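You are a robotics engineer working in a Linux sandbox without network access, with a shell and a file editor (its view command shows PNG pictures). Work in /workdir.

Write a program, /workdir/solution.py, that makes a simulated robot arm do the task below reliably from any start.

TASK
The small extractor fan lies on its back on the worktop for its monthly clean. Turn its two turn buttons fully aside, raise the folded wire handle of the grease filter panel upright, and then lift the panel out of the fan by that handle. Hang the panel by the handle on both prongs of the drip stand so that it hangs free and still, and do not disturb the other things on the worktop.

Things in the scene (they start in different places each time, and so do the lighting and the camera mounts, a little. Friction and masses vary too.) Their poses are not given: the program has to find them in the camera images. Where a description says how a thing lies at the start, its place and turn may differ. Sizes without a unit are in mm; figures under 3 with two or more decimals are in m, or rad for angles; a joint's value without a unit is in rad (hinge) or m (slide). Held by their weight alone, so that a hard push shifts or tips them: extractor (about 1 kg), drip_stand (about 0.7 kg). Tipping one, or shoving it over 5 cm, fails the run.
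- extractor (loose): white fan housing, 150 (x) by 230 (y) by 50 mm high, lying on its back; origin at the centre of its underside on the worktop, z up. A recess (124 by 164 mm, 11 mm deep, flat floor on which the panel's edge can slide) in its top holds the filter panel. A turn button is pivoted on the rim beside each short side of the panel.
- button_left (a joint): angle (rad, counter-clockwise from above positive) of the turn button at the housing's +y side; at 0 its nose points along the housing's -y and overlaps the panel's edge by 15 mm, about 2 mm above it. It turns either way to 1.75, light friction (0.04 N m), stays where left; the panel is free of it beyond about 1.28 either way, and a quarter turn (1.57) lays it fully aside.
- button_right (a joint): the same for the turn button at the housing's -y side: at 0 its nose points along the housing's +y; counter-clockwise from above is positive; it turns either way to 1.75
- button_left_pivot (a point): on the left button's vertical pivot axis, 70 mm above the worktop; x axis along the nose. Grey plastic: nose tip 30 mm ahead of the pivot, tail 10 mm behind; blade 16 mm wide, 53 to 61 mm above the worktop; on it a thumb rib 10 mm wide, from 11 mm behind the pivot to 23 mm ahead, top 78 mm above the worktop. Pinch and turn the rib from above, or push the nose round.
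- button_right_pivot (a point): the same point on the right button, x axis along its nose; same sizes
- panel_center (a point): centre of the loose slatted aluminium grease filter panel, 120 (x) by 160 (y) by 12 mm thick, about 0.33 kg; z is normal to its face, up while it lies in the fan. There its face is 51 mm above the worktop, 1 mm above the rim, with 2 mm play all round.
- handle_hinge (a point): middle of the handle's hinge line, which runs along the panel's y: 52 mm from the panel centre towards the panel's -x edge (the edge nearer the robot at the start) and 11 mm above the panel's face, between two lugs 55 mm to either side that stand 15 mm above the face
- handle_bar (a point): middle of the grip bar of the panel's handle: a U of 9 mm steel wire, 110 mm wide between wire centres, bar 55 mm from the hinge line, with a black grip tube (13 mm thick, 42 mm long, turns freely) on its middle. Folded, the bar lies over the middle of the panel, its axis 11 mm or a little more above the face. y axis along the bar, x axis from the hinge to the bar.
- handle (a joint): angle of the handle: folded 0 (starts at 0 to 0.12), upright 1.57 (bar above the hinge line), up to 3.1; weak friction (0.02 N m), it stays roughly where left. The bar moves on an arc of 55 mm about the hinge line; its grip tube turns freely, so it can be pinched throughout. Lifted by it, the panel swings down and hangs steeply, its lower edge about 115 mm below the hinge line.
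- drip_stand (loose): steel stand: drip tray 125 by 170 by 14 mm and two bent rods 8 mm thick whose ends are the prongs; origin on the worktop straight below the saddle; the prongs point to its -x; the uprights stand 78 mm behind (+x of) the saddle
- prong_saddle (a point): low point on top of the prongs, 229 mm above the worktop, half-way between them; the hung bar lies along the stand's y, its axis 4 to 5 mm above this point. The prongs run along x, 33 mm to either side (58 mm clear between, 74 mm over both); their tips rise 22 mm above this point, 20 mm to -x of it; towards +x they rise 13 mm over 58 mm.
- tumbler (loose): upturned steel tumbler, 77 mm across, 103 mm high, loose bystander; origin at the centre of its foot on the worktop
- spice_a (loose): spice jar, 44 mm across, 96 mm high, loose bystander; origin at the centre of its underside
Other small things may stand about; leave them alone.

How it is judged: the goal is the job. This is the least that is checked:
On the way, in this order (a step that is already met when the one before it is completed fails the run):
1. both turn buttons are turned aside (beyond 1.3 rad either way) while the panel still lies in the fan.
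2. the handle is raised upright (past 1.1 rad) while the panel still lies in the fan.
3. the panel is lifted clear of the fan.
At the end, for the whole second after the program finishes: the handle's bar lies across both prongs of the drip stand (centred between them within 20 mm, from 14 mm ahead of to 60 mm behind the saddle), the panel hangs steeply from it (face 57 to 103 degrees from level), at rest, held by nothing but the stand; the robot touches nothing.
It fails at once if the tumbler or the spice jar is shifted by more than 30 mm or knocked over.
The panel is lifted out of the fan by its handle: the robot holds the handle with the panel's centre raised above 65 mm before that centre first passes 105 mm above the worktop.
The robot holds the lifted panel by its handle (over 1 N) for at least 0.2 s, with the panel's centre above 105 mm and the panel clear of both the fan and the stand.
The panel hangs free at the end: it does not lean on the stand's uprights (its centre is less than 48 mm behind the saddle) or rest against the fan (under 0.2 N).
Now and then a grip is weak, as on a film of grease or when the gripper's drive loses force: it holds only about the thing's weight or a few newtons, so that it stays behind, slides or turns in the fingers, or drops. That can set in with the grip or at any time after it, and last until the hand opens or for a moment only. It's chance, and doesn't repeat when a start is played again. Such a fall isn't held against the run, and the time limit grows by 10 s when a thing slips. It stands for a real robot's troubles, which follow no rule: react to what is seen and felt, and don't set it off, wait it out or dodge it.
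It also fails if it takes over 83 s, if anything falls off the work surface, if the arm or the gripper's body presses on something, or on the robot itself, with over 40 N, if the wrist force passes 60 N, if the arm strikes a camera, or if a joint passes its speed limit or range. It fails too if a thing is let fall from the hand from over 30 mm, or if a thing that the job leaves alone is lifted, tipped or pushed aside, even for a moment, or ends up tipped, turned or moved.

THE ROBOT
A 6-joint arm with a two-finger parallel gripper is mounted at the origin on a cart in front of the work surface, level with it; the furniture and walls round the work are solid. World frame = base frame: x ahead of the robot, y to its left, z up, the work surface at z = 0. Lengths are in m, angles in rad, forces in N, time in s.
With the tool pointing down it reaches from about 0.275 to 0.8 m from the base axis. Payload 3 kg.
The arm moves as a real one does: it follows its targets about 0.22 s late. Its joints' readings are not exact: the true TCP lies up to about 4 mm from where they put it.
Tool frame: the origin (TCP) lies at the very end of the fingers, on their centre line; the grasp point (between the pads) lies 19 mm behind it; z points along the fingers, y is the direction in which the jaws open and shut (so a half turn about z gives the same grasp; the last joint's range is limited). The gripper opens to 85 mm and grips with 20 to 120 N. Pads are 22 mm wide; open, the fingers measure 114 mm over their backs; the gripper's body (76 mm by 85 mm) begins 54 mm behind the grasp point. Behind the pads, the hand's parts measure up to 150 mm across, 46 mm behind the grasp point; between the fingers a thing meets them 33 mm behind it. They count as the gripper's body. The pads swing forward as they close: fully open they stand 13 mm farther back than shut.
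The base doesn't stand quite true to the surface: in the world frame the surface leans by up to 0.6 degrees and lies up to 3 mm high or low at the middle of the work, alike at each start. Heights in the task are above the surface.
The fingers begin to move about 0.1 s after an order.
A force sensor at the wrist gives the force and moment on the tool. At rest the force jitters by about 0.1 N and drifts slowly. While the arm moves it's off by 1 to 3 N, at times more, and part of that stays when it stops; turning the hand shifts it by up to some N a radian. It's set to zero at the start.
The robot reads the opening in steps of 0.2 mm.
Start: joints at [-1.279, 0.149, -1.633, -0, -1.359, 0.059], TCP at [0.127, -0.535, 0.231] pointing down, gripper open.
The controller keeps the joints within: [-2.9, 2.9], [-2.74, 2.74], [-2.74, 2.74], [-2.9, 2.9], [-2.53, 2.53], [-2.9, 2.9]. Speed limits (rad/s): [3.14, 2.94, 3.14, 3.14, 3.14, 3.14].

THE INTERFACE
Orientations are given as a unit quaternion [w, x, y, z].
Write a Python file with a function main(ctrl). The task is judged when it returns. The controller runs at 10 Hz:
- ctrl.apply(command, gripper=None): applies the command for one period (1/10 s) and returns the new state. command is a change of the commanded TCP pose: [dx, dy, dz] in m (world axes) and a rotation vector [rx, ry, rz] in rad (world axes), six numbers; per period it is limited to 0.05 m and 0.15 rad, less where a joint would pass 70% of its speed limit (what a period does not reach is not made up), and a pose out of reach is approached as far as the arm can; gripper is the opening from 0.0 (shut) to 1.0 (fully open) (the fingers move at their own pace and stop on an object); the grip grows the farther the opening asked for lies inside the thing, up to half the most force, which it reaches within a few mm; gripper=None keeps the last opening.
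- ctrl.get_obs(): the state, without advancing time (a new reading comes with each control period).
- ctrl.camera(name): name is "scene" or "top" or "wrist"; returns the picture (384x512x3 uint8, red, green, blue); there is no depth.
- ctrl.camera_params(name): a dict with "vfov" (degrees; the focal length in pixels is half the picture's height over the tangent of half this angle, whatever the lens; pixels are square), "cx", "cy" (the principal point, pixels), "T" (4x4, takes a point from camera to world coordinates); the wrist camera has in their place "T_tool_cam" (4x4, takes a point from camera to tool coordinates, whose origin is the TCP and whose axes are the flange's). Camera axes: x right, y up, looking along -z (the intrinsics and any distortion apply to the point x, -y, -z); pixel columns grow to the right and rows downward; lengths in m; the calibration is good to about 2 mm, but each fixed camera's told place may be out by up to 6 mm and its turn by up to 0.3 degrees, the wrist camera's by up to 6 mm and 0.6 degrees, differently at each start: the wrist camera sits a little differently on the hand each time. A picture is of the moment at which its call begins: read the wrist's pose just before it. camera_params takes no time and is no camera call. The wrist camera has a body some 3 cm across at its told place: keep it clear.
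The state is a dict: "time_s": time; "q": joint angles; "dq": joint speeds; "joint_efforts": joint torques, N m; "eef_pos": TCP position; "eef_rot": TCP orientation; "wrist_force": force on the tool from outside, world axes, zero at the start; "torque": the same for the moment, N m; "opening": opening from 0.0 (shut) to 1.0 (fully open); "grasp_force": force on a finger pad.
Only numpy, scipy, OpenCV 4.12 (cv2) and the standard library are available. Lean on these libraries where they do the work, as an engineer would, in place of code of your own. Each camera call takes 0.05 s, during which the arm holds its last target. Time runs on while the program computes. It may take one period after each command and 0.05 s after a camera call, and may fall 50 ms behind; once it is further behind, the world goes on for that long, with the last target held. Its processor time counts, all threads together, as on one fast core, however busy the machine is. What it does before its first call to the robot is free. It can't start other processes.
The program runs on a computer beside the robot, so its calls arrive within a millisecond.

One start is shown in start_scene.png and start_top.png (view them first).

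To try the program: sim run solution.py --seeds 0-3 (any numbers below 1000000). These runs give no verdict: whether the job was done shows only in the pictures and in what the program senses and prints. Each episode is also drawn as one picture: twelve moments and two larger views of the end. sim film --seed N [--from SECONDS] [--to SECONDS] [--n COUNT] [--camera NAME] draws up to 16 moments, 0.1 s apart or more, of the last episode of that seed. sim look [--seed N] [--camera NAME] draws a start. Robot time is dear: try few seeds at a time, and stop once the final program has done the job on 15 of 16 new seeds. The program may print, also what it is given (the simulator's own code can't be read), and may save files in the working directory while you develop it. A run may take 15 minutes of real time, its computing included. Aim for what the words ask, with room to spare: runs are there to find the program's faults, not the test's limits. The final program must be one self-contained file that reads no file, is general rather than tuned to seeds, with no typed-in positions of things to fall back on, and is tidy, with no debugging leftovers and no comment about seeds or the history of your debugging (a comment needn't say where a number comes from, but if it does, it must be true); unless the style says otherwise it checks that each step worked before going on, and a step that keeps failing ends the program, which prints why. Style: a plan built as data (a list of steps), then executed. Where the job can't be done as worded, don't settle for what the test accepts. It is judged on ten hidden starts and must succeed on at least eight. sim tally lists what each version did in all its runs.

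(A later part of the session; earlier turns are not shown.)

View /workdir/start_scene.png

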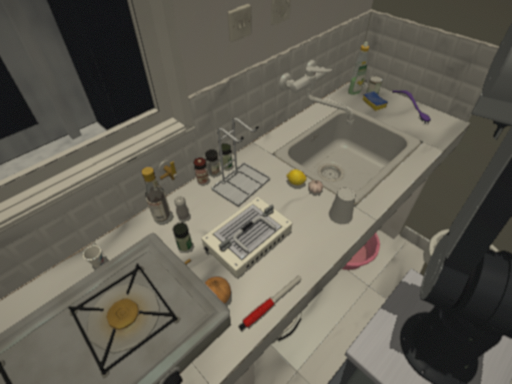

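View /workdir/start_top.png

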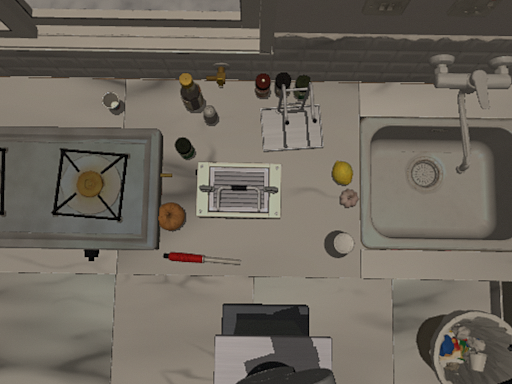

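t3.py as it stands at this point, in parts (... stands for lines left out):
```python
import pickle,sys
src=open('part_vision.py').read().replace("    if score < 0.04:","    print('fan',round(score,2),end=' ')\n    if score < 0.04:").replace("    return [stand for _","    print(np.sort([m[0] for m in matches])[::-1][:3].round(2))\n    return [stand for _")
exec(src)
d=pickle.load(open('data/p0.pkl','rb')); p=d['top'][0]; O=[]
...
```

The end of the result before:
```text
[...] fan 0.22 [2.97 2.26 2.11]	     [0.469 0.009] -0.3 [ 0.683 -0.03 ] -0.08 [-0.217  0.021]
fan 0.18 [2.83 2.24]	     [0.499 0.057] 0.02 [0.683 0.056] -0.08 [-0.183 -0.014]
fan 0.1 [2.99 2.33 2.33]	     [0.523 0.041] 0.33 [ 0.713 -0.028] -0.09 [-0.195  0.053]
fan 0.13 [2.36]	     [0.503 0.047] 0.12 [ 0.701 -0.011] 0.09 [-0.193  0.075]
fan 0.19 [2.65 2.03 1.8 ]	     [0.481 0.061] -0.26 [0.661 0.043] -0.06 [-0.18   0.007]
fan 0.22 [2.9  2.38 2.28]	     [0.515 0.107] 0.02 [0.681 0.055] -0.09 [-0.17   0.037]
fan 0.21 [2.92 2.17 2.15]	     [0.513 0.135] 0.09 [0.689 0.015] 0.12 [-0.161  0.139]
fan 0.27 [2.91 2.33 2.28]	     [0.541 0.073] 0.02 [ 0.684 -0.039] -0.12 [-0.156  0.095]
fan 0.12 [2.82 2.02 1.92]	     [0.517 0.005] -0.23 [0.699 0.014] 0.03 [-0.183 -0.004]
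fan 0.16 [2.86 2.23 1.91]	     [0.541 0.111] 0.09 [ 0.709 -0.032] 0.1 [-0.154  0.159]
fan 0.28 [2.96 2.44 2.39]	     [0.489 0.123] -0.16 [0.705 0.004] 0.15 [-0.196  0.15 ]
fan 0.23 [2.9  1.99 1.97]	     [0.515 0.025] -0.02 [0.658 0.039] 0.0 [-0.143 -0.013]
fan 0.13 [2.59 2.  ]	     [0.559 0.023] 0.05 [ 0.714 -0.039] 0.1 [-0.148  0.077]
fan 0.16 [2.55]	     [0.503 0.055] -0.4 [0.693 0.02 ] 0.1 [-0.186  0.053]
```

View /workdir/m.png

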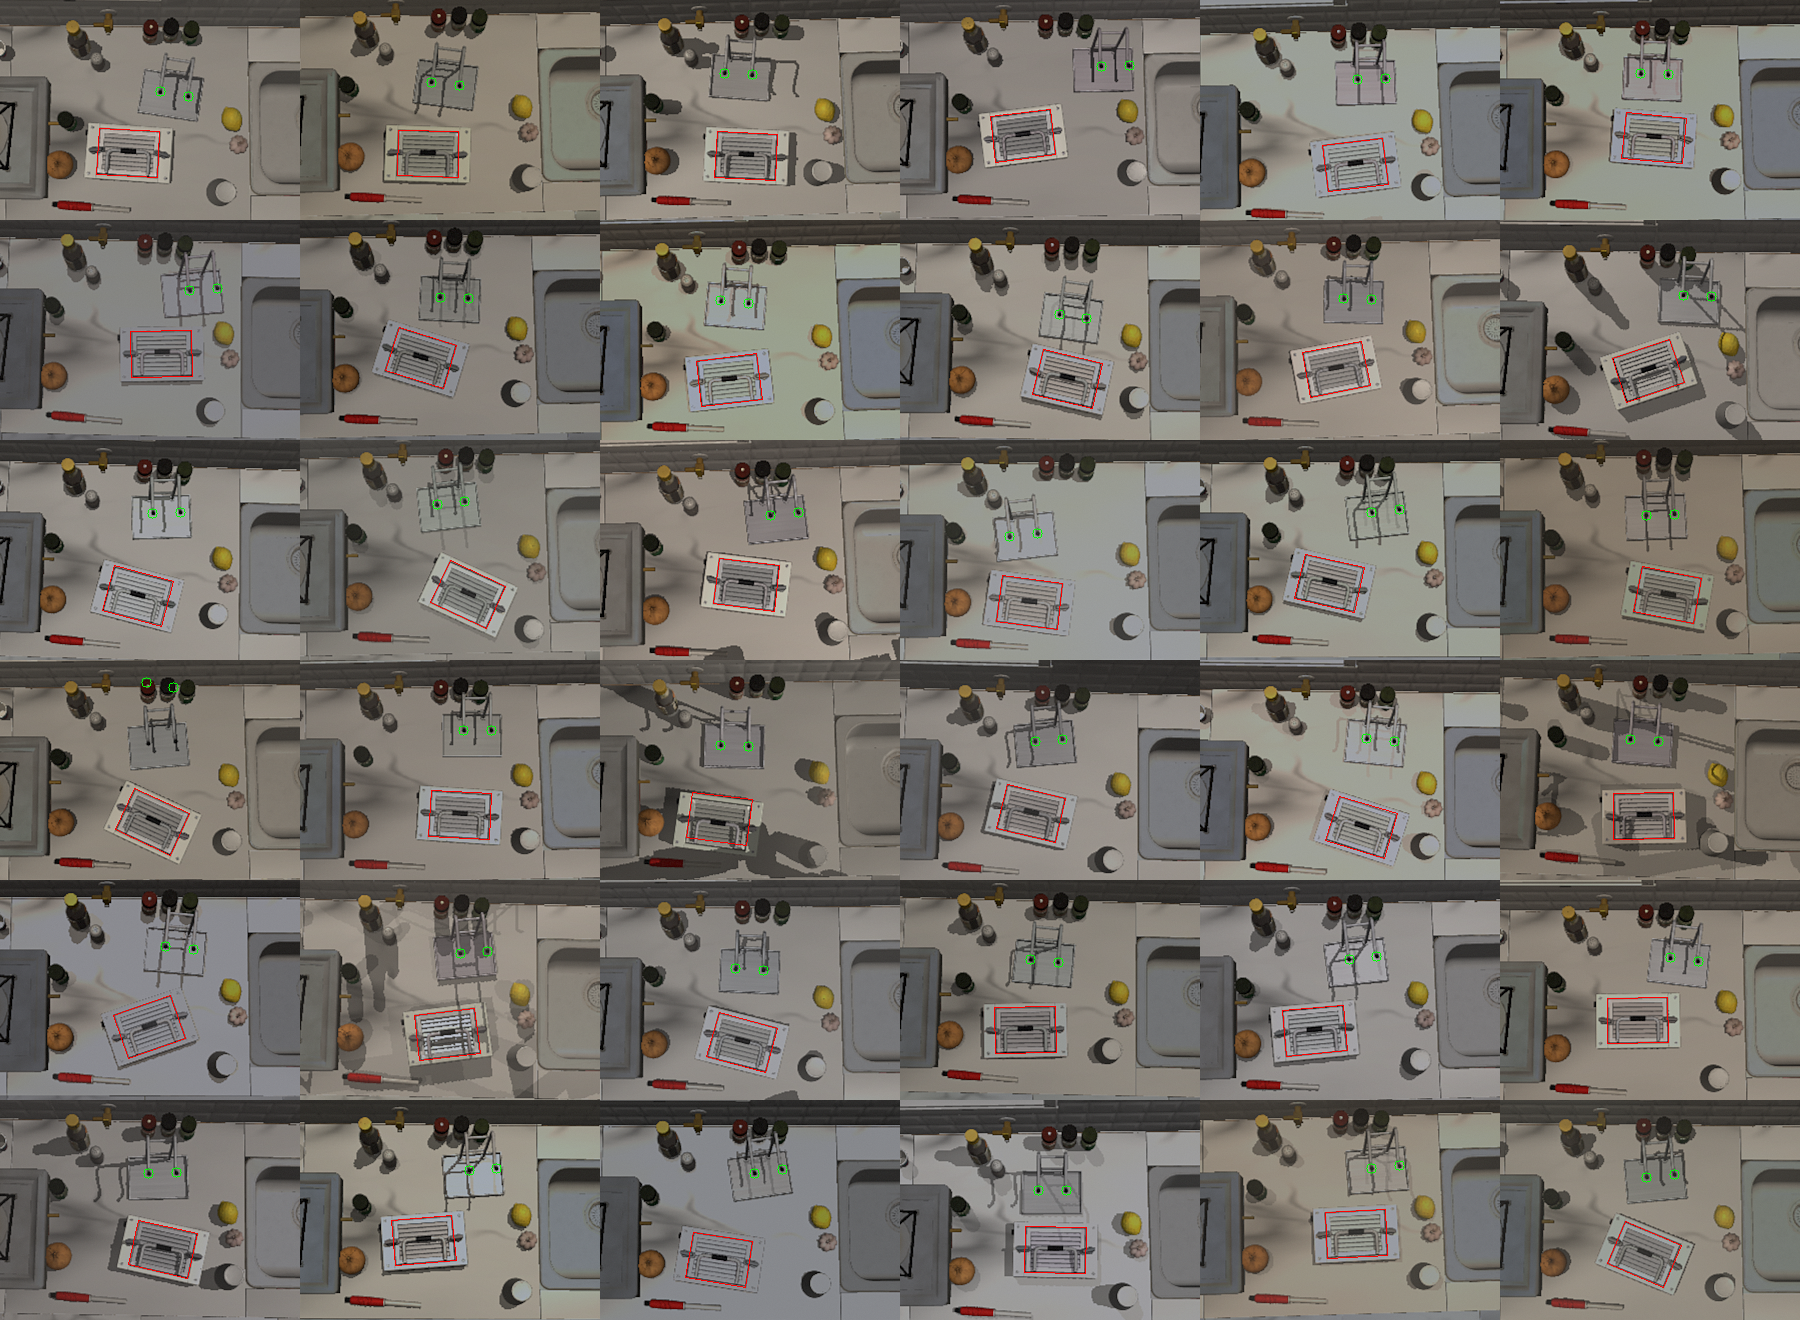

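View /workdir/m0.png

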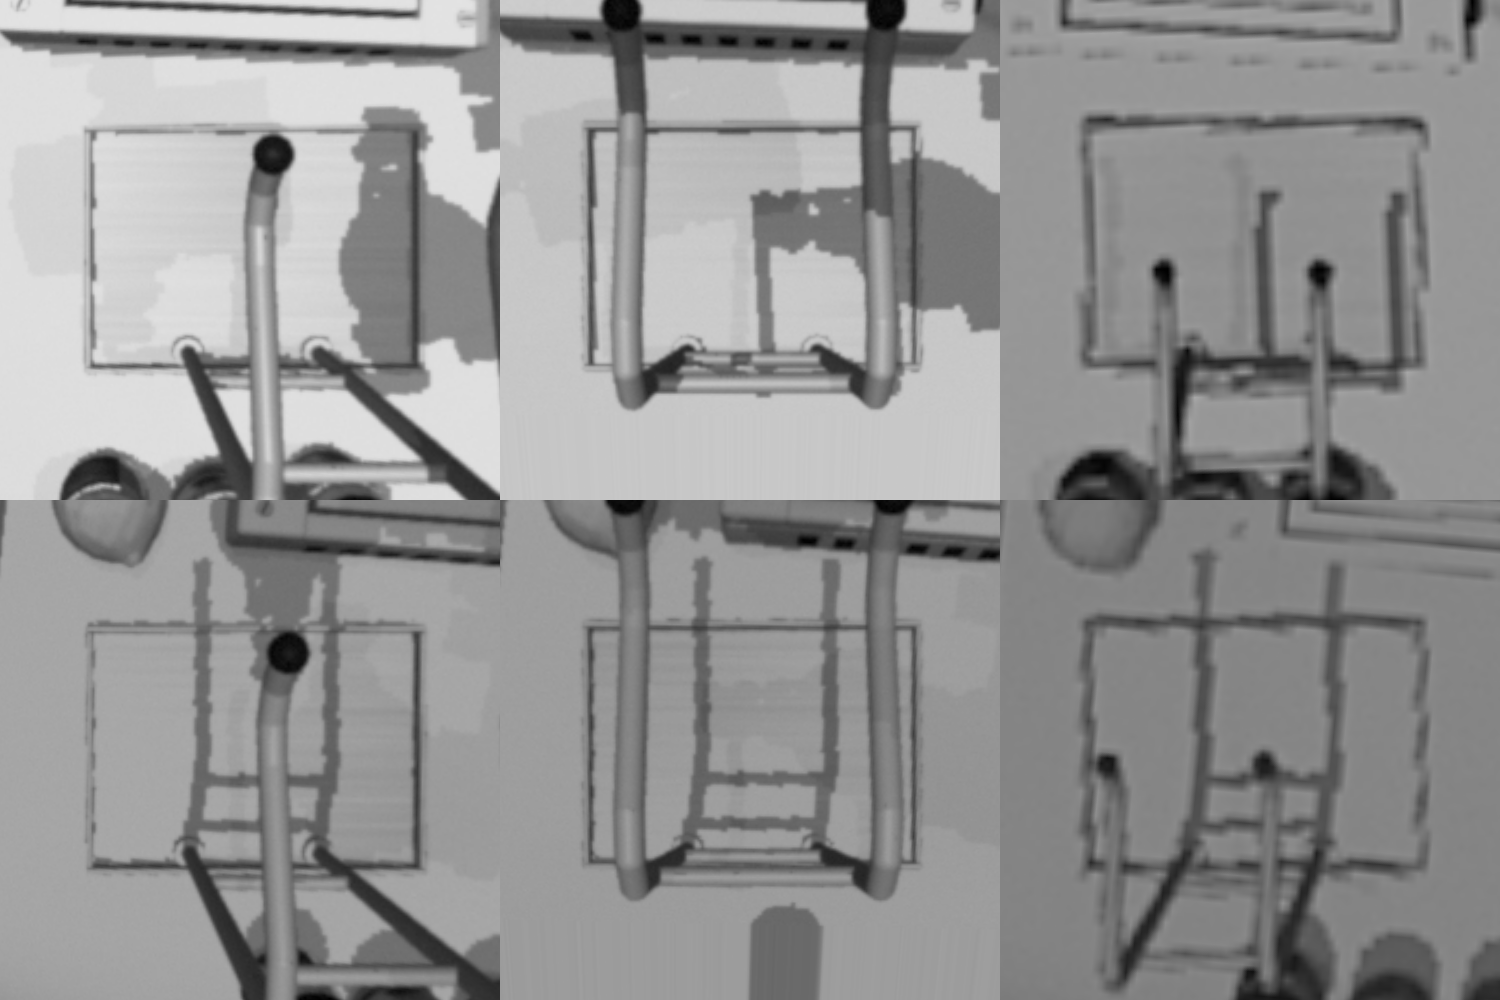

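```bash
cd /workdir; python3 - <<'E'
s=open('part_vision.py').read()
a=s.index('    dots = darkness(view.grey, 7)'); b=s.index('    lines = cv2.dilate')
s=s[:a]+'''    dots = cv2.GaussianBlur(darkness(view.grey, 9), (3, 3), 0)
    rows, columns = np.nonzero((dots == cv2.dilate(dots, disc(7))) & (dots > 0.4))
    caps = [(view.at_height(np.array([columns[i], rows[i]]), CAPS[0, 2]), dots[rows[i], columns[i]])
            for i in range(len(rows))]
    caps = [(cap, dark) for cap, dark in caps if REACH[0] < np.hypot(*cap[:2]) < REACH[1]]
'''+s[b:]
s=s.replace("[[-0.020, 0.033, 0.247], [-0.020, -0.033, 0.247]]","[[-0.018, 0.033, 0.245], [-0.018, -0.033, 0.245]]")
s=s.replace("# The hand, in the tool frame.\n","# The arm and its hand; points are in the tool frame.\nREACH = (0.275, 0.8)\n")
s=s.replace("    shade = cv2.blur(view.grey, (3, 3)) / np.percentile(view.grey, 90)\n","    black, white = np.percentile(view.grey, [3, 90])\n    shade = np.float32((cv2.blur(view.grey, (3, 3)) - black) / (white - black))\n").replace("(0.1, 0.14, 0.19, 0.25)","(0.07, 0.11, 0.16, 0.22, 0.3)")
s=s.replace("left_dark + right_dark + view","2 * min(left_dark, right_dark) + view")
open('part_vision.py','w').write(s)
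E
time python3 t3.py | paste - -; python3 t2.py | grep -v '^ \|res'
```

```bash
cd /workdir; cat > part_motion.py <<'E'


def fit_fan(sights, fan):
    """Fit the fan's place on the worktop to pictures from the calibrated wrist camera."""
    def moved(x):
        return Place(fan.origin + [x[0], x[1], 0.0], fan.yaw + x[2])

    def residuals(x):
        return np.concatenate([edge_errors(view, edge, moved(x)) for view, edge in sights]) / 0.0004

    return moved(least_squares(residuals, np.zeros(3), loss="soft_l1", x_scale=0.003, ftol=1e-4).x)


def triangulate_tube(views, blobs):
    """The tube's middle and the direction of its axis, from pictures taken side by side."""
    rays = [view.ray(blob.pixel) for view, blob in zip(views, blobs)]
    across = [np.eye(3) - np.outer(ray, ray) for ray in rays]
    middle = np.linalg.solve(sum(across), sum(a @ view.eye for a, view in zip(across, views)))
    if np.linalg.norm(views[0].miss(blobs[0].pixel, middle)) > 0.003:
        raise StepFailed("the pictures of the handle do not agree")
    axis = np.cross(*[np.cross(ray, view.ray(blob.pixel + 10 * blob.direction))
                      for ray, view, blob in zip(rays, views, blobs)])
    return middle, unit(axis)


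# ---------------------------------------------------------------- motion

class Arm:
    """Smooth Cartesian moves, the gripper and the senses."""

    def __init__(self, ctrl):
        self.ctrl = ctrl
        self.state = ctrl.get_obs()
        self.target, self.orientation = self.position, self.tool[:3, :3]
        self.mount = np.array(ctrl.camera_params("wrist")["T_tool_cam"])

    @property
    def position(self):
        return np.array(self.state["eef_pos"])

    @property
    def tool(self):
        return frame(self.position, Rotation.from_quat(np.roll(self.state["eef_rot"], -1)).as_matrix())

    @property
    def force(self):
        return np.array(self.state["wrist_force"])

    @property
    def gap(self):
        return self.state["opening"] * FULL_OPENING

    def command(self, target, orientation, opening=None):
        twist = Rotation.from_matrix(orientation @ self.orientation.T).as_rotvec()
        self.state = self.ctrl.apply(np.concatenate([target - self.target, twist]), opening)
        self.target, self.orientation = target, orientation

    def wait(self, seconds):
        for _ in range(round(seconds / PERIOD)):
            self.command(self.target, self.orientation)

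    def move(self, waypoints, orientation=None, speed=0.3, spin=1.4, ramp=0.3, watch=None):
        """Follow the waypoints, turning evenly on the way. The path is averaged over the ramp
        time, which softens its ends and corners; watch is called after each period."""
        points, start = np.vstack([self.target, waypoints]), self.orientation
        twist = Rotation.from_matrix((start if orientation is None else orientation) @ start.T).as_rotvec()
        lengths = np.append(0, np.cumsum(np.linalg.norm(np.diff(points, axis=0), axis=1) + 1e-9))
        count = int(np.ceil(max(lengths[-1] / speed, np.linalg.norm(twist) / spin) / PERIOD))
        window = round(ramp / PERIOD)
        for i in range(1, count + window):
            shares = np.clip((i - np.arange(window)) / count, 0, 1)
            target = [np.interp(shares * lengths[-1], lengths, column).mean() for column in points.T]
            self.command(np.array(target), turn(twist * shares.mean()) @ start)
            if watch:
                watch()

    def lower_to_touch(self, lowest, speed, force):
        """Creep down until the upward force grows by the given amount. Returns the height of
        the touch, or None if there was none."""
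        self.wait(0.3)
        resting = self.force[2]
        while self.position[2] > lowest and self.target[2] > lowest - 0.008:
            self.command(self.target - speed * PERIOD * UP, self.orientation)
            if self.force[2] - resting > force:
                height = self.position[2]
                self.command(np.append(self.target[:2], height), self.orientation)
                return height
        return None

    def set_gap(self, gap, wait=True):
        self.command(self.target, self.orientation, gap / FULL_OPENING)
        for _ in range(15 if wait else 0):
            before = self.gap
            self.wait(PERIOD)
            if abs(self.gap - before) < 0.0003:
                break

    def look(self):
        self.wait(0.4)
        tool = self.tool
        return View(self.ctrl.camera("wrist"), self.ctrl.camera_params("wrist"), self.mount, tool)


# ---------------------------------------------------------------- steps

class Job:
    """The arm and what is known about the things."""

    def __init__(self, ctrl):
        self.arm = Arm(ctrl)
        self.fan = self.stand = None
        self.stand_guesses = []
        self.button_turned = {LEFT: 0.0, RIGHT: 0.0}
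        self.tube = self.tube_axis = None  # where the handle's tube was last seen or held
        self.grip_depth = 0.0              # of the tube's axis behind the fingertips

    def check_force(self):
        if np.linalg.norm(self.arm.force) > BLOCKED_FORCE:
            self.arm.command(self.arm.position, self.arm.orientation)
            raise StepFailed("the hand is blocked")

    def check_handle_held(self):
        if abs(self.arm.gap - TUBE_WIDTH) > 0.0035:
            raise StepFailed("the handle is not in the fingers")
        self.tube = self.arm.position + self.grip_depth * UP
        self.check_force()

    def move_handle(self, waypoints, orientation=None, **pace):
        """Take the held tube along the waypoints."""
        self.arm.move(np.asarray(waypoints) - self.grip_depth * UP, orientation,
                      watch=self.check_handle_held, **pace)

    def handle_angle(self):
        """The handle's angle, or None if its tube shows that the panel is not seated in the fan."""
        x, y, z = self.fan.to_local(self.tube) - HINGE
        if abs(np.hypot(x, z) - HANDLE_RADIUS) < 0.006 and abs(y) < 0.007 and z > -0.006:
            return np.arctan2(max(z, 0.0), x)
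        return None


def sight_fan(view, fan):
    edge = recess_edge(view, match_fan(view, fan.origin, 0.03, fan.yaw + np.radians(np.arange(-6, 7))))
    if len(edge) < 5:
        raise StepFailed("the edge of the fan's recess is not to be seen")
    return view, edge


def find_things(job):
    """Get rough places for the fan and the stand from the top camera."""
    ctrl = job.arm.ctrl
    params = ctrl.camera_params("top")
    view = View(ctrl.camera("top"), params, np.array(params["T"]))
    job.fan = match_fan(view, view.at_height(view.centre, 0.0), 0.25, np.radians(np.arange(-45, 46, 2)))
    job.stand_guesses = match_stands(view, job.fan)
    if not job.stand_guesses:
        raise StepFailed("the drip stand is not to be seen")


def survey(job):
    """Measure the stand, the fan and the wrist camera's mount from several sides."""
    arm, fan, stand = job.arm, job.fan, job.stand_guesses[0]
    stand_sights, fan_sights = [], []
    for x in (0.0, -0.085):
        spot = stand.to_world([x, 0.025, OVER_STAND_Z])
        arm.move([np.append(arm.target[:2], spot[2] - 0.03), spot] if arm.target[2] < spot[2] - 0.03 else [spot],
                 pointing_down(stand.yaw - QUARTER), speed=0.45, ramp=0.4)
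        view = arm.look()
        try:
            stand_sights.append((view, cap_pixels(view, stand)))
        except StepFailed:
            job.stand_guesses.append(job.stand_guesses.pop(0))
            raise
    for x, y, yaw in ((-0.01, 0.0, -QUARTER), (-0.03, -0.05, 0.0), (0.0, 0.0, QUARTER)):
        arm.move([fan.to_world([x, y, OVER_FAN_Z])], pointing_down(fan.yaw + yaw))
        fan_sights.append(sight_fan(arm.look(), fan))
    arm.mount, job.fan, job.stand = fit_scene(fan_sights, stand_sights, arm.mount, fan, stand)


def touch_rim(job):
    """Correct all heights, which the pictures give least well, by touching the fan's rim."""
    arm = job.arm
    spot = job.fan.to_world([-0.04, 0.098, RIM_Z])
    arm.set_gap(0.0, wait=False)
    arm.move([spot + 0.06 * UP, spot + 0.008 * UP], pointing_down(job.fan.yaw + QUARTER), ramp=0.4)
    height = arm.lower_to_touch(spot[2] - 0.008, speed=0.008, force=3.0)
    arm.move([spot + 0.042 * UP])
    if height is None:
        raise StepFailed("the fan's rim is not where it was seen")
    error = (height - spot[2]) * UP
    job.fan.origin += error
    job.stand.origin += error
    arm.mount[:3, 3] -= error


def turn_button(job, side):
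    """Pinch the thumb rib over its pivot and turn the nose towards the robot."""
    arm, fan = job.arm, job.fan
    above, pinch = fan.to_world([[0.0, side * PIVOT_Y, z] for z in (OVER_RIB_Z, RIB_PINCH_Z)])
    arm.set_gap(0.036, wait=False)
    arm.move([above], pointing_down(fan.yaw + side * (QUARTER - job.button_turned[side])))
    try:
        arm.move([pinch], speed=0.06, watch=job.check_force)
        arm.wait(0.1)
        arm.set_gap(0.0)
        if arm.gap < RIB_WIDTH - 0.003:
            raise StepFailed("the fingers missed the thumb rib")
        arm.move([pinch], pointing_down(fan.yaw), spin=1.2, watch=job.check_force)
        arm.wait(0.3)
        # A rib that lags behind the hand wedges the pads apart.
        lag = np.arctan2(arm.gap - RIB_WIDTH, PAD_WIDTH)
        job.button_turned[side] = QUARTER - abs(lag)
        if abs(lag) > 0.1:
            raise StepFailed("the button did not turn with the fingers")
    finally:
        arm.set_gap(0.028)
        arm.move([above])


def find_handle(job):
    """Measure the handle's tube where it lies in the fan, and the fan once more."""
    arm, fan = job.arm, job.fan
    views = []
    for x in (0.01, -0.06):
        arm.move([fan.to_world([x, 0.015, OVER_FAN_Z - 0.02])], pointing_down(fan.yaw - QUARTER))
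        views.append(arm.look())
    job.fan = fit_fan([sight_fan(view, fan) for view in views], fan)
    near = job.fan.to_world(HINGE + [HANDLE_RADIUS, 0.0, 0.0])
    job.tube, job.tube_axis = triangulate_tube(views, [tube_blob(view, near, 0.04) for view in views])
    if job.handle_angle() is None:
        raise StepFailed("the handle is not where it belongs in the fan")


def grip_handle(job):
    """Pinch the tube from above, square to its axis."""
    arm = job.arm
    axis, depth = job.tube_axis, 0.008
    if job.handle_angle() is not None:
        axis = turn(job.fan.yaw * UP)[:, 1]
        depth = min(job.fan.to_local(job.tube)[2] - FACE_Z - 0.0015, 0.015)
    axis = axis * np.copysign(1, axis @ arm.orientation[:, 0])
    jaws = unit(np.cross(-UP, axis))
    fingers = np.cross(axis, jaws)
    arm.set_gap(0.032, wait=False)
    arm.move([job.tube - 0.06 * fingers, job.tube - 0.02 * fingers], np.column_stack([axis, jaws, fingers]))
    arm.move([job.tube + depth * fingers], speed=0.05, watch=job.check_force)
    arm.wait(0.2)
    arm.set_gap(0.0)
    job.grip_depth = (arm.position - job.tube) @ fingers
    job.check_handle_held()


def raise_handle(job):
    """Swing the handle upright about its hinge."""
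    angles = np.linspace(job.handle_angle(), QUARTER, 16)
    arc = job.fan.to_world(HANDLE_RADIUS * np.column_stack([np.cos(angles), 0 * angles, np.sin(angles)]))
    job.move_handle(arc - arc[0] + job.tube, speed=0.06)
    job.arm.wait(0.3)
    job.check_handle_held()
    if (job.handle_angle() or 0.0) < 1.4:
        raise StepFailed("the handle is not upright")


def lift_panel(job):
    """Lift the handle until the panel hangs from it, drawing it over the panel's middle."""
    unloaded = job.arm.force[2]
    top = job.fan.to_world([0.0, 0.0, CARRY_Z])
    job.move_handle([top - 0.06 * UP, top], speed=0.07, ramp=0.5)
    job.arm.wait(0.3)
    job.check_handle_held()


def carry_panel(job):
    """Bring the handle's opening in front of the prongs."""
    job.move_handle([job.stand.to_world([FRONT_X, 0.0, CARRY_Z])], pointing_down(job.stand.yaw - QUARTER),
                    speed=0.14, spin=0.5, ramp=SWING_PERIOD)


def hook_handle(job):
    """Pass the bar over the prongs' tips and lower it until they take the weight."""
    seat = job.stand.to_world([0.003, 0.0, HUNG_BAR_Z])
    job.move_handle([job.stand.to_world([0.003, 0.0, CARRY_Z]), seat + 0.012 * UP],
                    speed=0.07, ramp=SWING_PERIOD / 2)
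    if job.arm.lower_to_touch(seat[2] - job.grip_depth - 0.006, speed=0.01, force=3.0) is None:
        raise StepFailed("the prongs did not take the panel's weight")


def let_go(job):
    """Open the fingers a little and draw them up from between the prongs."""
    arm = job.arm
    arm.set_gap(0.034)
    if arm.gap < 0.028:
        raise StepFailed("the fingers did not open")
    arm.move([np.append(arm.target[:2], OVER_STAND_Z)], speed=0.15)
    arm.set_gap(FULL_OPENING)


def check_hanging(job):
    """See that the tube is in the saddle between the prongs, and wait until nothing moves."""
    arm, stand = job.arm, job.stand
    arm.move([stand.to_world([0.0, 0.0, OVER_STAND_Z])], pointing_down(stand.yaw - QUARTER))
    view = arm.look()
    tube_blob(view, stand.to_world([0.0, 0.0, HUNG_BAR_Z]), 0.02)


# ---------------------------------------------------------------- plan

@dataclass
class Step:
    name: str
    action: Callable       # raises StepFailed if it did not have its effect
    arguments: tuple = ()
    resume_at: str = None  # the step to go on from after a failure; by default the same one
    tries: int = 3


PLAN = [
    Step("find the things", find_things),
    Step("survey", survey),
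    Step("touch the rim", touch_rim),
    Step("turn the left button", turn_button, (LEFT,)),
    Step("turn the right button", turn_button, (RIGHT,)),
    Step("find the handle", find_handle),
    Step("grip the handle", grip_handle, tries=1),
    Step("raise the handle", raise_handle, tries=1),
    Step("lift the panel", lift_panel, tries=1),
    Step("carry the panel", carry_panel, tries=1),
    Step("hook the handle", hook_handle, resume_at="let go"),
    Step("let go", let_go),
    Step("check the hanging panel", check_hanging, tries=1),
]


def main(ctrl):
    job = Job(ctrl)
    names = [step.name for step in PLAN]
    failures = dict.fromkeys(names, 0)
    index = 0
    while index < len(PLAN):
        step = PLAN[index]
        try:
            step.action(job, *step.arguments)
            index += 1
        except StepFailed as failure:
            failures[step.name] += 1
            print(f"{job.arm.state['time_s']:.1f} s: '{step.name}' failed: {failure}")
            if failures[step.name] >= step.tries:
                print(f"Giving up: '{step.name}' keeps failing.")
                return
            index = names.index(step.resume_at or step.name)
    print("The panel hangs on the drip stand.")
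E
python3 - <<'E'
s=open('/workdir/part_vision.py').read()
s=s.replace('''

class StepFailed''','''PAD_WIDTH = 0.022
PERIOD = 0.1

# How the job is done. Heights are above the worktop.
LEFT, RIGHT = 1, -1
OVER_STAND_Z, OVER_FAN_Z = 0.335, 0.205  # fingertips, while looking
OVER_RIB_Z, RIB_PINCH_Z = 0.092, 0.065   # fingertips, at a button
CARRY_Z = 0.267       # the bar passes over the prongs' tips and the panel's edge under them
FRONT_X = -0.075      # in the stand's frame: the hanging panel is well clear of the tips
SWING_PERIOD = 0.7    # of the hanging panel; a speed ramp this long hardly sets it swinging
BLOCKED_FORCE = 25.0


class StepFailed''',1)
s=s.replace('''def turn(rotvec)''','''def unit(vector):
    return vector / np.linalg.norm(vector)


def turn(rotvec)''',1)
open('/workdir/solution.py','w').write(s+open('/workdir/part_motion.py').read())
E
cat > harness.py <<'E'

# ---- development harness
import pickle as _pk
np.set_printoptions(precision=4,suppress=True,linewidth=170)
_main=main
class _Spy:
    def __init__(s,c): s.c=c; s.log=[]; s.pics=[]; s.step=''; s.n=0; s.hook=None
    def __getattr__(s,n): return getattr(s.c,n)
    def apply(s,cmd,g=None):
        s.n+=1
        if 'inject' in globals(): g=inject(s,g)
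        o=s.c.apply(cmd,g); s.log.append((s.step,o)); return o
    def camera(s,n):
        o=s.c.get_obs(); im=s.c.camera(n); s.pics.append((s.step,n,o,s.c.camera_params(n),im,s.job.arm.mount.copy())); return im
def main(ctrl):
    spy=_Spy(ctrl)
    def wrap(st):
        f=st.action
        def g(job,*a):
            spy.job=job; spy.step=st.name; spy.n=0; k=len(spy.log)
            try: return f(job,*a)
            finally:
                F=max([np.linalg.norm(o['wrist_force']) for _,o in spy.log[k:]]+[0]); x=''
                if f.__name__ in('survey','touch_rim','find_handle','search_handle'): x=f"fan {(job.fan.origin*1e3).round(1)} {job.fan.yaw:.3f} stand {(job.stand.origin*1e3).round(1)} {job.stand.yaw:.3f}"
                if job.tube is not None and f.__name__ in('find_handle','search_handle','grip_handle'): x+=f" tube {(job.fan.to_local(job.tube)*1e3).round(1)} {job.tube_axis} d {job.grip_depth*1e3:.1f}"
                if f.__name__ in('hook_handle','check_hanging'): x+=f" bar {(job.stand.to_local(job.arm.position+job.grip_depth*UP if f.__name__=='hook_handle' else job.tube)*1e3).round(1)}"
                print(f"{job.arm.state['time_s']:5.1f} {st.name[:22]:22} F{F:5.1f} fz{job.arm.force[2]:5.1f} gap{job.arm.gap*1e3:5.1f} {x}")
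        st.action=g
    import gc
    for st in [o for o in gc.get_objects() if type(o) is Step]: wrap(st)
    try: _main(spy)
    finally:
        spy.step='end'; spy.camera('scene'); spy.camera('top')
        name='data/r_%d.pkl'%(abs(spy.pics[0][3]['T'][0,3])*1e6%1e5); print(name)
        _pk.dump((spy.log,spy.pics,(spy.job.fan.origin,spy.job.fan.yaw),(spy.job.stand.origin,spy.job.stand.yaw) if spy.job.stand else None),open(name,'wb'))
E
cat solution.py harness.py > dev.py; sim run dev.py --seeds 0
```

```text
fan 0.28 [2.9  2.26 2.26]	     [0.507 0.099] -0.05 [ 0.647 -0.017] -0.14 [-0.155  0.095]
fan 0.24 [2.88 2.31 2.3 ]	     [0.505 0.099] -0.02 [0.672 0.052] -0.11 [-0.171  0.029]
fan 0.24 [2.73 2.25 2.21]	     [0.499 0.051] -0.05 [0.695 0.07 ] -0.07 [-0.194 -0.032]
fan 0.26 [2.74 2.32 2.25]	     [0.553 0.113] 0.12 [ 0.716 -0.11 ] 0.04 [-0.154  0.229]
fan 0.26 [2.7  2.16 2.13]	     [0.475 0.025] 0.12 [ 0.684 -0.006] 0.04 [-0.208  0.04 ]
fan 0.18 [2.69 2.23 2.15]	     [0.547 0.029] -0.09 [0.696 0.031] -0.04 [-0.149 -0.007]
fan 0.1 [2.5  2.04 2.04]	     [0.559 0.009] 0.02 [ 0.707 -0.083] 0.08 [-0.141  0.103]
fan 0.25 [2.58 2.31 2.3 ]	     [0.547 0.119] -0.3 [0.687 0.032] -0.03 [-0.143  0.082]
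fan 0.25 [2.75 2.11 2.1 ]	     [0.487 0.095] 0.12 [0.676 0.078] -0.07 [-0.189  0.003]
fan 0.16 [2.81 2.32 2.26]	     [ 0.491 -0.007] -0.23 [ 0.642 -0.013] -0.15 [-0.15  -0.016]
fan 0.19 [2.4  2.06 1.96]	     [0.517 0.077] 0.19 [0.684 0.024] -0.04 [-0.169  0.047]
fan 0.24 [2.78 2.32 2.26]	     [0.513 0.045] 0.33 [ 0.692 -0.069] -0.03 [-0.183  0.108]
fan 0.25 [2.88 2.44 2.26]	     [0.499 0.073] -0.26 [0.699 0.004] 0.04 [-0.197  0.077]
fan 0.19 [2.52 2.11 2.08]	     [ 0.503 -0.009] -0.44 [0.723 0.042] 0.11 [-0.224 -0.026]
fan 0.21 [2.7  2.36 2.31]	     [0.529 0.049] -0.12 [ 0.696 -0.036] 0.11 [-0.157  0.103]
fan 0.17 [2.44 1.85 1.8 ]	     [0.481 0.095] -0.12 [0.645 0.108] 0.11 [-0.165  0.005]
fan 0.19 [2.82 2.16 2.15]	     [0.533 0.095] -0.23 [ 0.703 -0.04 ] 0.11 [-0.154  0.153]
fan 0.13 [2.59 2.11 2.  ]	     [ 0.501 -0.007] -0.19 [0.694 0.02 ] 0.04 [-0.194 -0.019]
fan 0.29 [2.72 2.42 2.42]	     [0.483 0.033] -0.44 [0.676 0.017] 0.08 [-0.191  0.031]
fan 0.21 [2.77 2.16 2.12]	     [0.501 0.013] -0.05 [ 0.705 -0.023] 0.0 [-0.204  0.036]
fan 0.18 [2.45 2.37 2.25]	     [0.491 0.123] -0.12 [0.667 0.079] -0.04 [-0.178  0.038]
fan 0.13 [2.37 1.89 1.85]	     [0.505 0.091] -0.23 [0.68  0.047] 0.08 [-0.172  0.057]
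fan 0.22 [2.77 2.22 2.18]	     [0.469 0.009] -0.3 [ 0.682 -0.032] -0.11 [-0.216  0.017]
fan 0.18 [2.61 2.21 2.21]	     [0.499 0.057] 0.02 [0.68  0.057] -0.07 [-0.181 -0.013]
fan 0.1 [2.86 2.26 2.26]	     [0.523 0.041] 0.33 [ 0.711 -0.028] -0.11 [-0.194  0.049]
fan 0.13 [2.15 2.05 2.02]	     [0.503 0.047] 0.12 [ 0.7   -0.012] 0.08 [-0.192  0.074]
fan 0.19 [2.47 2.32 2.3 ]	     [0.481 0.061] -0.26 [0.658 0.044] -0.03 [-0.177  0.011]
fan 0.22 [2.71 2.25 2.23]	     [0.515 0.107] 0.02 [0.679 0.055] -0.11 [-0.169  0.034]
fan 0.21 [2.83 2.33 2.22]	     [0.513 0.135] 0.09 [0.686 0.015] 0.11 [-0.159  0.139]
fan 0.27 [2.79 2.33 2.3 ]	     [0.541 0.073] 0.02 [ 0.682 -0.039] -0.11 [-0.152  0.095]
fan 0.12 [2.54 2.19 2.13]	     [0.517 0.005] -0.23 [0.697 0.014] 0.0 [-0.181 -0.009]
fan 0.16 [2.7  2.31 2.27]	     [0.541 0.111] 0.09 [ 0.707 -0.033] 0.08 [-0.155  0.157]
fan 0.28 [2.79 2.61 2.31]	     [0.489 0.123] -0.16 [0.702 0.003] 0.15 [-0.193  0.151]
fan 0.23 [2.73 2.25 2.17]	     [0.515 0.025] -0.02 [0.656 0.038] 0.0 [-0.142 -0.012]
fan 0.13 [2.47 1.87 1.82]	     [0.559 0.023] 0.05 [ 0.712 -0.039] 0.07 [-0.148  0.074]
fan 0.16 [2.37 1.92 1.87]	     [0.503 0.055] -0.4 [0.691 0.02 ] 0.11 [-0.183  0.057]
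Place(origin=array([0.5375, 0.013 , 0.    ]), yaw=np.float64(-0.08726646259971647)) [Place(origin=array([ 0.6871,  0.0114, -0.    ]), yaw=np.float64(-0.05827241852605647)), Place(origin=array([ 0.6123,  0.4104, -0.    ]), yaw=np.float64(-0.31933436454829833)), Place(origin=array([ 0.1068, -0.499 , -0.    ]), yaw=np.float64(0.34811058068222933)), Place(origin=array([ 0.6242,  0.4783, -0.    ]), yaw=np.float64(-0.02026284055502538)), Place(origin=array([ 0.6078,  0.3854, -0.    ]), yaw=np.float64(-0.37908395755143215)), Place(origin=array([ 0.6077,  0.4116, -0.    ]), yaw=np.float64(-0.46454120638592333)), Place(origin=array([ 0.7764,  0.0247, -0.    ]), yaw=np.float64(0.2604306663802669)), Place(origin=array([ 0.4678,  0.4056, -0.    ]), yaw=np.float64(-0.05556041231037472)), Place(origin=array([ 0.5935,  0.3986, -0.    ]), yaw=np.float64(0.617430055173396)), Place(origin=array([ 0.7044,  0.0249, -0.    ]), yaw=np.float64(0.5483258518711218)), Place(origin=array([ 0.4867,  0.4081, -0.    ]), yaw=np.float64(0.6367881593350202)), Place(origin=array([ 0.6166,  0.4844, -0.    ]), yaw=np.float64(0.1955793568761371)), Place(origin=array([ 0.4904,  0.4834, -0.    ]), yaw=np.float64(-0.6889714566177564)), Place(origin=array([ 0.4872,  0.4495, -0.    ]), yaw=np.float64(0.5502038920010662)), Place(origin=array([ 0.597 ,  0.4588, -0.    ]), yaw=np.float64(0.6365401121632418)), Place(origin=array([0.5134, 0.4431, 0.    ]), yaw=np.float64(-0.19020759443283974)), Place(origin=array([0.4884, 0.4465, 0.    ]), yaw=np.float64(-0.8868042463780363)), Place(origin=array([ 0.4769,  0.4095, -0.    ]), yaw=np.float64(0.2188394161148726)), Place(origin=array([ 0.5798,  0.4439, -0.    ]), yaw=np.float64(-0.020172180756645775)), Place(origin=array([ 0.7257,  0.0184, -0.    ]), yaw=np.float64(-0.020492959600481406)), Place(origin=array([ 0.7444,  0.0406, -0.    ]), yaw=np.float64(0.7783734803723431)), Place(origin=array([ 0.4726,  0.4713, -0.    ]), yaw=np.float64(-0.09098891346941673)), Place(origin=array([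 0.7937,  0.0129, -0.    ]), yaw=np.float64(-0.3135279872248724)), Place(origin=array([ 0.786,  0.011, -0.   ]), yaw=np.float64(-0.5152465835027895)), Place(origin=array([ 0.7431, -0.0061, -0.    ]), yaw=np.float64(-0.8489110108542347)), Place(origin=array([ 0.7012, -0.0081, -0.    ]), yaw=np.float64(-0.7085581088158561)), Place(origin=array([ 0.1732, -0.5048, -0.    ]), yaw=np.float64(-0.082299451047917)), Place(origin=array([ 0.1904, -0.4453, -0.    ]), yaw=np.float64(-0.48301667815558297)), Place(origin=array([ 0.7465,  0.0645, -0.    ]), yaw=np.float64(0.7525652866885599)), Place(origin=array([ 0.1867, -0.4937, -0.    ]), yaw=np.float64(0.3508303555507664)), Place(origin=array([ 0.7816, -0.0018, -0.    ]), yaw=np.float64(-0.057458878128270136)), Place(origin=array([ 0.7495,  0.0687, -0.    ]), yaw=np.float64(0.9071419288767855)), Place(origin=array([ 0.1964, -0.4465, -0.    ]), yaw=np.float64(-0.9401549649861888)), Place(origin=array([ 0.7764, -0.0013, -0.    ]), yaw=np.float64(0.09781428889385108)), Place(origin=array([ 0.7465, -0.011 , -0.    ]), yaw=np.float64(0.48649470602208145)), Place(origin=array([ 0.6749,  0.0407, -0.    ]), yaw=np.float64(-0.7162916949288481)), Place(origin=array([ 0.431 , -0.3177, -0.    ]), yaw=np.float64(-0.019895057086907784)), Place(origin=array([ 0.4309, -0.3224, -0.    ]), yaw=np.float64(-0.019895057086908075)), Place(origin=array([ 0.3906,  0.244 , -0.    ]), yaw=np.float64(-0.7649655696301287)), Place(origin=array([ 0.4308, -0.3271, -0.    ]), yaw=np.float64(-0.019895057086907593)), Place(origin=array([ 0.7915, -0.0602, -0.    ]), yaw=np.float64(0.38991501244164983)), Place(origin=array([ 0.7893, -0.0106,  0.    ]), yaw=np.float64(-0.340296175900538)), Place(origin=array([ 0.1942, -0.4226, -0.    ]), yaw=np.float64(-0.48267247185532325)), Place(origin=array([ 0.781 , -0.0626, -0.    ]), yaw=np.float64(0.6950424038685702)), Place(origin=array([ 0.2301, -0.3884, -0.    ]), yaw=np.float64(0.9796451978022264)), Place(origin=array([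 0.7512,  0.0146, -0.    ]), yaw=np.float64(-0.9315285431064595)), Place(origin=array([ 0.6704,  0.043 , -0.    ]), yaw=np.float64(-0.5630237968792093)), Place(origin=array([ 0.7236,  0.1904, -0.    ]), yaw=np.float64(-0.6153932672376882)), Place(origin=array([ 0.7508,  0.0006, -0.    ]), yaw=np.float64(0.8036177307367334)), Place(origin=array([ 0.4048,  0.243 , -0.    ]), yaw=np.float64(-0.8411749941578806)), Place(origin=array([ 0.3783,  0.2152, -0.    ]), yaw=np.float64(0.12116411650631337)), Place(origin=array([ 0.1031, -0.4391, -0.    ]), yaw=np.float64(-0.8655032286303431)), Place(origin=array([ 0.7895,  0.0023, -0.    ]), yaw=np.float64(-0.7679422238332072)), Place(origin=array([ 0.7311,  0.0439, -0.    ]), yaw=np.float64(0.05541434909070195)), Place(origin=array([ 0.1839, -0.4424, -0.    ]), yaw=np.float64(-0.26987659902638433)), Place(origin=array([ 0.7405,  0.0002, -0.    ]), yaw=np.float64(-0.6550716957664385)), Place(origin=array([ 0.1768, -0.4199, -0.    ]), yaw=np.float64(-0.9374023246615734)), Place(origin=array([ 0.6978,  0.0087, -0.    ]), yaw=np.float64(0.6699347902832955)), Place(origin=array([ 0.641 ,  0.0653, -0.    ]), yaw=np.float64(0.4191053563040467)), Place(origin=array([ 0.184 , -0.3469, -0.    ]), yaw=np.float64(0.7099299529206188)), Place(origin=array([ 0.1707, -0.4037, -0.    ]), yaw=np.float64(-0.01935759892612704)), Place(origin=array([ 0.1506, -0.3893, -0.    ]), yaw=np.float64(-0.67146399478442)), Place(origin=array([ 0.3726,  0.2121, -0.    ]), yaw=np.float64(-0.05508451097163792)), Place(origin=array([ 0.1839, -0.4104, -0.    ]), yaw=np.float64(-0.08442355815272728)), Place(origin=array([ 0.1778, -0.4098, -0.    ]), yaw=np.float64(-0.2694762845231634)), Place(origin=array([ 0.7045,  0.0634, -0.    ]), yaw=np.float64(0.6116207368422535)), Place(origin=array([ 0.7385,  0.1588, -0.    ]), yaw=np.float64(-0.8886706536156755)), Place(origin=array([ 0.18  , -0.3964, -0.    ]), yaw=np.float64(0.3008326566462131)), Place(origin=array([ 0.7282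,  0.1883, -0.    ]), yaw=np.float64(-0.761797884054903)), Place(origin=array([ 0.1498, -0.4164, -0.    ]), yaw=np.float64(0.7516077744112648)), Place(origin=array([ 0.7183,  0.1647, -0.    ]), yaw=np.float64(-0.9149627732239334)), Place(origin=array([ 0.1684, -0.3876, -0.    ]), yaw=np.float64(-0.21967186548531842)), Place(origin=array([ 0.1613, -0.4051, -0.    ]), yaw=np.float64(0.5412680606494265)), Place(origin=array([ 0.6811,  0.0612, -0.    ]), yaw=np.float64(0.5979299627574342)), Place(origin=array([ 0.1899, -0.3693, -0.    ]), yaw=np.float64(0.5339648202575646)), Place(origin=array([ 0.1866, -0.4218, -0.    ]), yaw=np.float64(-0.6893372933984109)), Place(origin=array([ 0.1501, -0.4101, -0.    ]), yaw=np.float64(0.9063464798942975)), Place(origin=array([ 0.153 , -0.3985, -0.    ]), yaw=np.float64(0.48441928826056285)), Place(origin=array([ 0.165 , -0.3917, -0.    ]), yaw=np.float64(0.899226984384341)), Place(origin=array([ 0.1635, -0.3967, -0.    ]), yaw=np.float64(0.7532638460558123)), Place(origin=array([ 0.1985, -0.4012, -0.    ]), yaw=np.float64(0.36946574842325225)), Place(origin=array([ 0.5881, -0.394 , -0.    ]), yaw=np.float64(0.3730880664481996)), Place(origin=array([ 0.4206,  0.2692, -0.    ]), yaw=np.float64(0.7971883327951874)), Place(origin=array([ 0.5978, -0.397 , -0.    ]), yaw=np.float64(0.09578438166478934)), Place(origin=array([ 0.2054, -0.3837, -0.    ]), yaw=np.float64(0.8268657157995001))] 0.45831557200000006
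x [-2.6045 -3.4173 -3.6199 -6.6369 -0.0239  0.7031 -0.9206  2.5954  1.1032 -6.886  -1.077   4.3608  0.5192 -3.2587] 
Place(origin=array([0.5366, 0.0156, 0.0011]), yaw=np.float64(-0.09415243135585476)) Place(origin=array([0.686 , 0.0157, 0.0005]), yaw=np.float64(-0.061531144002366416)) 0.19989679199999988
x [-2.8078 -3.5169 -3.1217 -5.0265 -0.5964  8.2016 -1.1011  2.4601  0.7516  1.1411 -0.9814  4.4478 -0.0768  4.0913] 
Place(origin=array([0.5364, 0.0155, 0.0008]), yaw=np.float64(-0.08612536480806467)) Place(origin=array([ 0.6861,  0.0158, -0.0001]), yaw=np.float64(-0.054181152354615174)) 0.24926939599999987
tube [ 4.4018  0.748  64.    ]
tube [ 2.9749 -1.0762 64.    ]
tube [ 2.8029 -0.1228 64.    ]
tube [ 2.9197 -0.4329 64.    ]
tube [ 2.3364  0.7442 64.    ]
tube [ 2.7169  1.7858 64.    ]
tube [ 2.9818  1.0254 64.    ]
shut tip [296.3259 297.5881]
Place(origin=array([ 0.5378, -0.0146,  0.    ]), yaw=np.float64(0.05235987755982989)) [Place(origin=array([ 0.6916, -0.105 , -0.    ]), yaw=np.float64(0.09771000811229709)), Place(origin=array([ 0.1083, -0.5066, -0.    ]), yaw=np.float64(0.35338040561000184)), Place(origin=array([ 0.5548,  0.514 , -0.    ]), yaw=np.float64(0.942061094157306)), Place(origin=array([ 0.6043,  0.4978, -0.    ]), yaw=np.float64(0.5856534396159485)), Place(origin=array([ 0.4929,  0.5131, -0.    ]), yaw=np.float64(0.8022609717192868)), Place(origin=array([ 0.538 ,  0.4827, -0.    ]), yaw=np.float64(-0.9348983839610775)), Place(origin=array([ 0.5526,  0.5078, -0.    ]), yaw=np.float64(0.7483156806946755)), Place(origin=array([ 0.555 ,  0.3685, -0.    ]), yaw=np.float64(-0.9425516047829712)), Place(origin=array([ 0.5289,  0.4012, -0.    ]), yaw=np.float64(0.6012978009091912)), Place(origin=array([ 0.5336,  0.4021, -0.    ]), yaw=np.float64(0.7291602135987578)), Place(origin=array([ 0.6082,  0.3824, -0.    ]), yaw=np.float64(-0.386856734549849)), Place(origin=array([ 0.6034,  0.4216, -0.    ]), yaw=np.float64(-0.5599518723801715)), Place(origin=array([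 0.1172, -0.525 , -0.    ]), yaw=np.float64(0.42444201952804794)), Place(origin=array([ 0.492 ,  0.4826, -0.    ]), yaw=np.float64(-0.7911761947960888)), Place(origin=array([0.4811, 0.4715, 0.    ]), yaw=np.float64(-0.35206923394479384)), Place(origin=array([ 0.52  ,  0.3994, -0.    ]), yaw=np.float64(0.8543431374932201)), Place(origin=array([ 0.4844,  0.3804, -0.    ]), yaw=np.float64(-0.8217401906064947)), Place(origin=array([ 0.5961,  0.3789, -0.    ]), yaw=np.float64(-0.6559859734400315)), Place(origin=array([ 0.4901,  0.4547, -0.    ]), yaw=np.float64(0.6524999607590143)), Place(origin=array([ 0.6172,  0.4723, -0.    ]), yaw=np.float64(0.17233889803073962)), Place(origin=array([ 0.7729, -0.0848, -0.    ]), yaw=np.float64(0.09261792652217855)), Place(origin=array([ 0.596 ,  0.4562, -0.    ]), yaw=np.float64(0.6565602002219495)), Place(origin=array([ 0.7675, -0.0846, -0.    ]), yaw=np.float64(0.2459129263436181)), Place(origin=array([ 0.5175,  0.4459, -0.    ]), yaw=np.float64(-0.09169497800328494)), Place(origin=array([ 0.6239,  0.4512, -0.    ]), yaw=np.float64(-0.0814394033127041)), Place(origin=array([ 0.474,  0.417, -0.   ]), yaw=np.float64(0.09746259969517648)), Place(origin=array([ 0.5958,  0.4785, -0.    ]), yaw=np.float64(-0.884480360146591)), Place(origin=array([ 0.7524, -0.0786, -0.    ]), yaw=np.float64(0.2540108398435227)), Place(origin=array([ 0.7065, -0.1636, -0.    ]), yaw=np.float64(0.39458364436925525)), Place(origin=array([ 0.7652, -0.0853, -0.    ]), yaw=np.float64(-0.13506523957421793)), Place(origin=array([ 0.7549, -0.087 , -0.    ]), yaw=np.float64(-0.43625090649863546)), Place(origin=array([ 0.7501, -0.0878, -0.    ]), yaw=np.float64(-0.5593210583373418)), Place(origin=array([ 0.2275, -0.5562, -0.    ]), yaw=np.float64(-0.9683675091128723)), Place(origin=array([ 0.2354, -0.5568, -0.    ]), yaw=np.float64(-0.8044221856423728)), Place(origin=array([ 0.7683, -0.0325, -0.    ]), yaw=np.float64(-0.3085820257032659)), Place(origin=array([ 0.7319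, -0.0918, -0.    ]), yaw=np.float64(0.13529426129342423)), Place(origin=array([ 0.778 , -0.0332, -0.    ]), yaw=np.float64(-0.013593771893265435)), Place(origin=array([ 0.178 , -0.5166, -0.    ]), yaw=np.float64(-0.1763771580061177)), Place(origin=array([ 0.7803, -0.0898, -0.    ]), yaw=np.float64(-0.12427380139835069)), Place(origin=array([ 0.1982, -0.4582, -0.    ]), yaw=np.float64(-0.48343583407896373)), Place(origin=array([ 0.7589, -0.0343, -0.    ]), yaw=np.float64(-0.5582399072606514)), Place(origin=array([ 0.7446, -0.0319, -0.    ]), yaw=np.float64(0.8664188838432038)), Place(origin=array([ 0.204 , -0.4588, -0.    ]), yaw=np.float64(-0.9415983424219629)), Place(origin=array([ 0.7465, -0.0512, -0.    ]), yaw=np.float64(-0.8050198981754908)), Place(origin=array([ 0.7717, -0.0905, -0.    ]), yaw=np.float64(-0.3696540467825971)), Place(origin=array([ 0.4447, -0.1082, -0.    ]), yaw=np.float64(-0.6447760025451182)), Place(origin=array([ 0.7769,  0.0177, -0.    ]), yaw=np.float64(-0.016201565377927902)), Place(origin=array([ 0.2026, -0.4343, -0.    ]), yaw=np.float64(-0.4233949048539417)), Place(origin=array([ 0.7283, -0.1761, -0.    ]), yaw=np.float64(-0.25854282092152325)), Place(origin=array([ 0.1878, -0.4943, -0.    ]), yaw=np.float64(0.1286845767354609)), Place(origin=array([ 0.7416, -0.0784, -0.    ]), yaw=np.float64(0.5640977229754214)), Place(origin=array([ 0.7604, -0.0914, -0.    ]), yaw=np.float64(-0.6526718577905384)), Place(origin=array([ 0.1918, -0.4556, -0.    ]), yaw=np.float64(-0.2710647758579989)), Place(origin=array([ 0.7031, -0.059 , -0.    ]), yaw=np.float64(-0.6107655632981998)), Place(origin=array([ 0.7555, -0.0917, -0.    ]), yaw=np.float64(-0.7569284585079485)), Place(origin=array([ 0.5992,  0.2678, -0.    ]), yaw=np.float64(0.8500419205693649)), Place(origin=array([ 0.2374, -0.4019, -0.    ]), yaw=np.float64(0.9238931011434357)), Place(origin=array([ 0.1892, -0.4344, -0.    ]), yaw=np.float64(-0.7473444622468919)), Place(origin=array([ 0.1823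, -0.4193, -0.    ]), yaw=np.float64(0.216219626717225)), Place(origin=array([ 0.1761, -0.4017, -0.    ]), yaw=np.float64(-0.21663292314218668)), Place(origin=array([ 0.1495, -0.3916, -0.    ]), yaw=np.float64(0.5434871919529806)), Place(origin=array([ 0.1973, -0.3831, -0.    ]), yaw=np.float64(0.5514289222405728)), Place(origin=array([ 0.1628, -0.392 , -0.    ]), yaw=np.float64(0.18501426961099357)), Place(origin=array([ 0.1917, -0.3589, -0.    ]), yaw=np.float64(0.7103773231023042))] 0.385424247
x [ -3.1053   4.0455  -6.133  -13.8405  -2.2137  -0.6109  -2.978    4.0108   5.1886  -9.3491  -2.8535   6.1563   2.6155  16.9802] 
Place(origin=array([ 0.5348, -0.0106,  0.0052]), yaw=np.float64(0.04301073872102701)) Place(origin=array([ 0.6887, -0.0988,  0.0026]), yaw=np.float64(0.11469024153533544)) 0.226883838
x [ -2.9459   2.373   -7.7686  -5.091   -1.3262  -1.861   -3.0203   4.0155   1.8708 -11.5405  -2.898    6.2299   0.9695  15.6099] 
Place(origin=array([ 0.5348, -0.0106,  0.0019]), yaw=np.float64(0.0408194178633078)) Place(origin=array([ 0.6887, -0.0987,  0.001 ]), yaw=np.float64(0.11331988909972619)) 0.23367066299999983
tube [ 4.2407  3.3028 64.    ]
tube [ 2.0122  1.4188 64.    ]
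tube [ 2.0877  0.2401 64.    ]
tube [ 3.3653 -0.5145 64.    ]
tube [ 2.6608  0.6385 64.    ]
tube [ 3.4923  1.0892 64.    ]
tube [ 3.5475  0.8812 64.    ]
shut tip [296.2872 319.1853]

real	0m18.253s
user	0m18.263s
sys	0m0.375s
```

```text
seed 0: ran (41.73 s, 0.68 s of it while the program computed)
  peaks (forces smoothed over 0.04 s; joint_speed as a share of its limit): {'wrist_N': 23.98, 'joint_speed': 0.46}
  printed:
      0.0 find the things        F  0.0 fz  0.0 gap 85.0 
      9.0 survey                 F  2.8 fz  0.5 gap 85.0 fan [500.8  99.    1.1] -0.059 stand [642.  -12.   -2.4] -0.143
     12.2 touch the rim          F 24.3 fz  0.0 gap  0.0 fan [500.8  99.    3.1] -0.059 stand [642.  -12.   -0.3] -0.143
     16.5 turn the left button   F 14.2 fz -0.2 gap 27.9 
     21.8 turn the right button  F 16.3 fz -0.9 gap 27.9 
     24.6 find the handle        F  2.8 fz  0.3 gap 27.9 fan [500.5  98.9   3.1] -0.062 stand [642.  -12.   -0.3] -0.143 tube [ 4.   3.  58.1] [0.0602 0.9982 0.0081] d 0.0
     26.9 grip the handle        F  1.7 fz  0.1 gap 10.6  tube [ 4.1  3.  58.1] [0.0602 0.9982 0.0081] d 4.9
     28.9 raise the handle       F  3.8 fz -2.8 gap 10.6 
     32.0 lift the panel         F  5.0 fz -4.1 gap 10.6 
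     33.5 carry the panel        F  4.9 fz -3.9 gap 10.6 
     37.6 hook the handle        F  6.6 fz  6.3 gap 10.6  bar [  3.3  -0.4 228.3]
     39.6 let go                 F  6.5 fz -0.3 gap 85.0 
     40.3 check the hanging pane F  0.7 fz  0.3 gap 85.0  bar [  3.9   0.3 256.4]
    The panel hangs on the drip stand.
    data/r_91995.pkl
seed 0 drawn, picture: /workdir/pics/film_4_0.png
1 run
```

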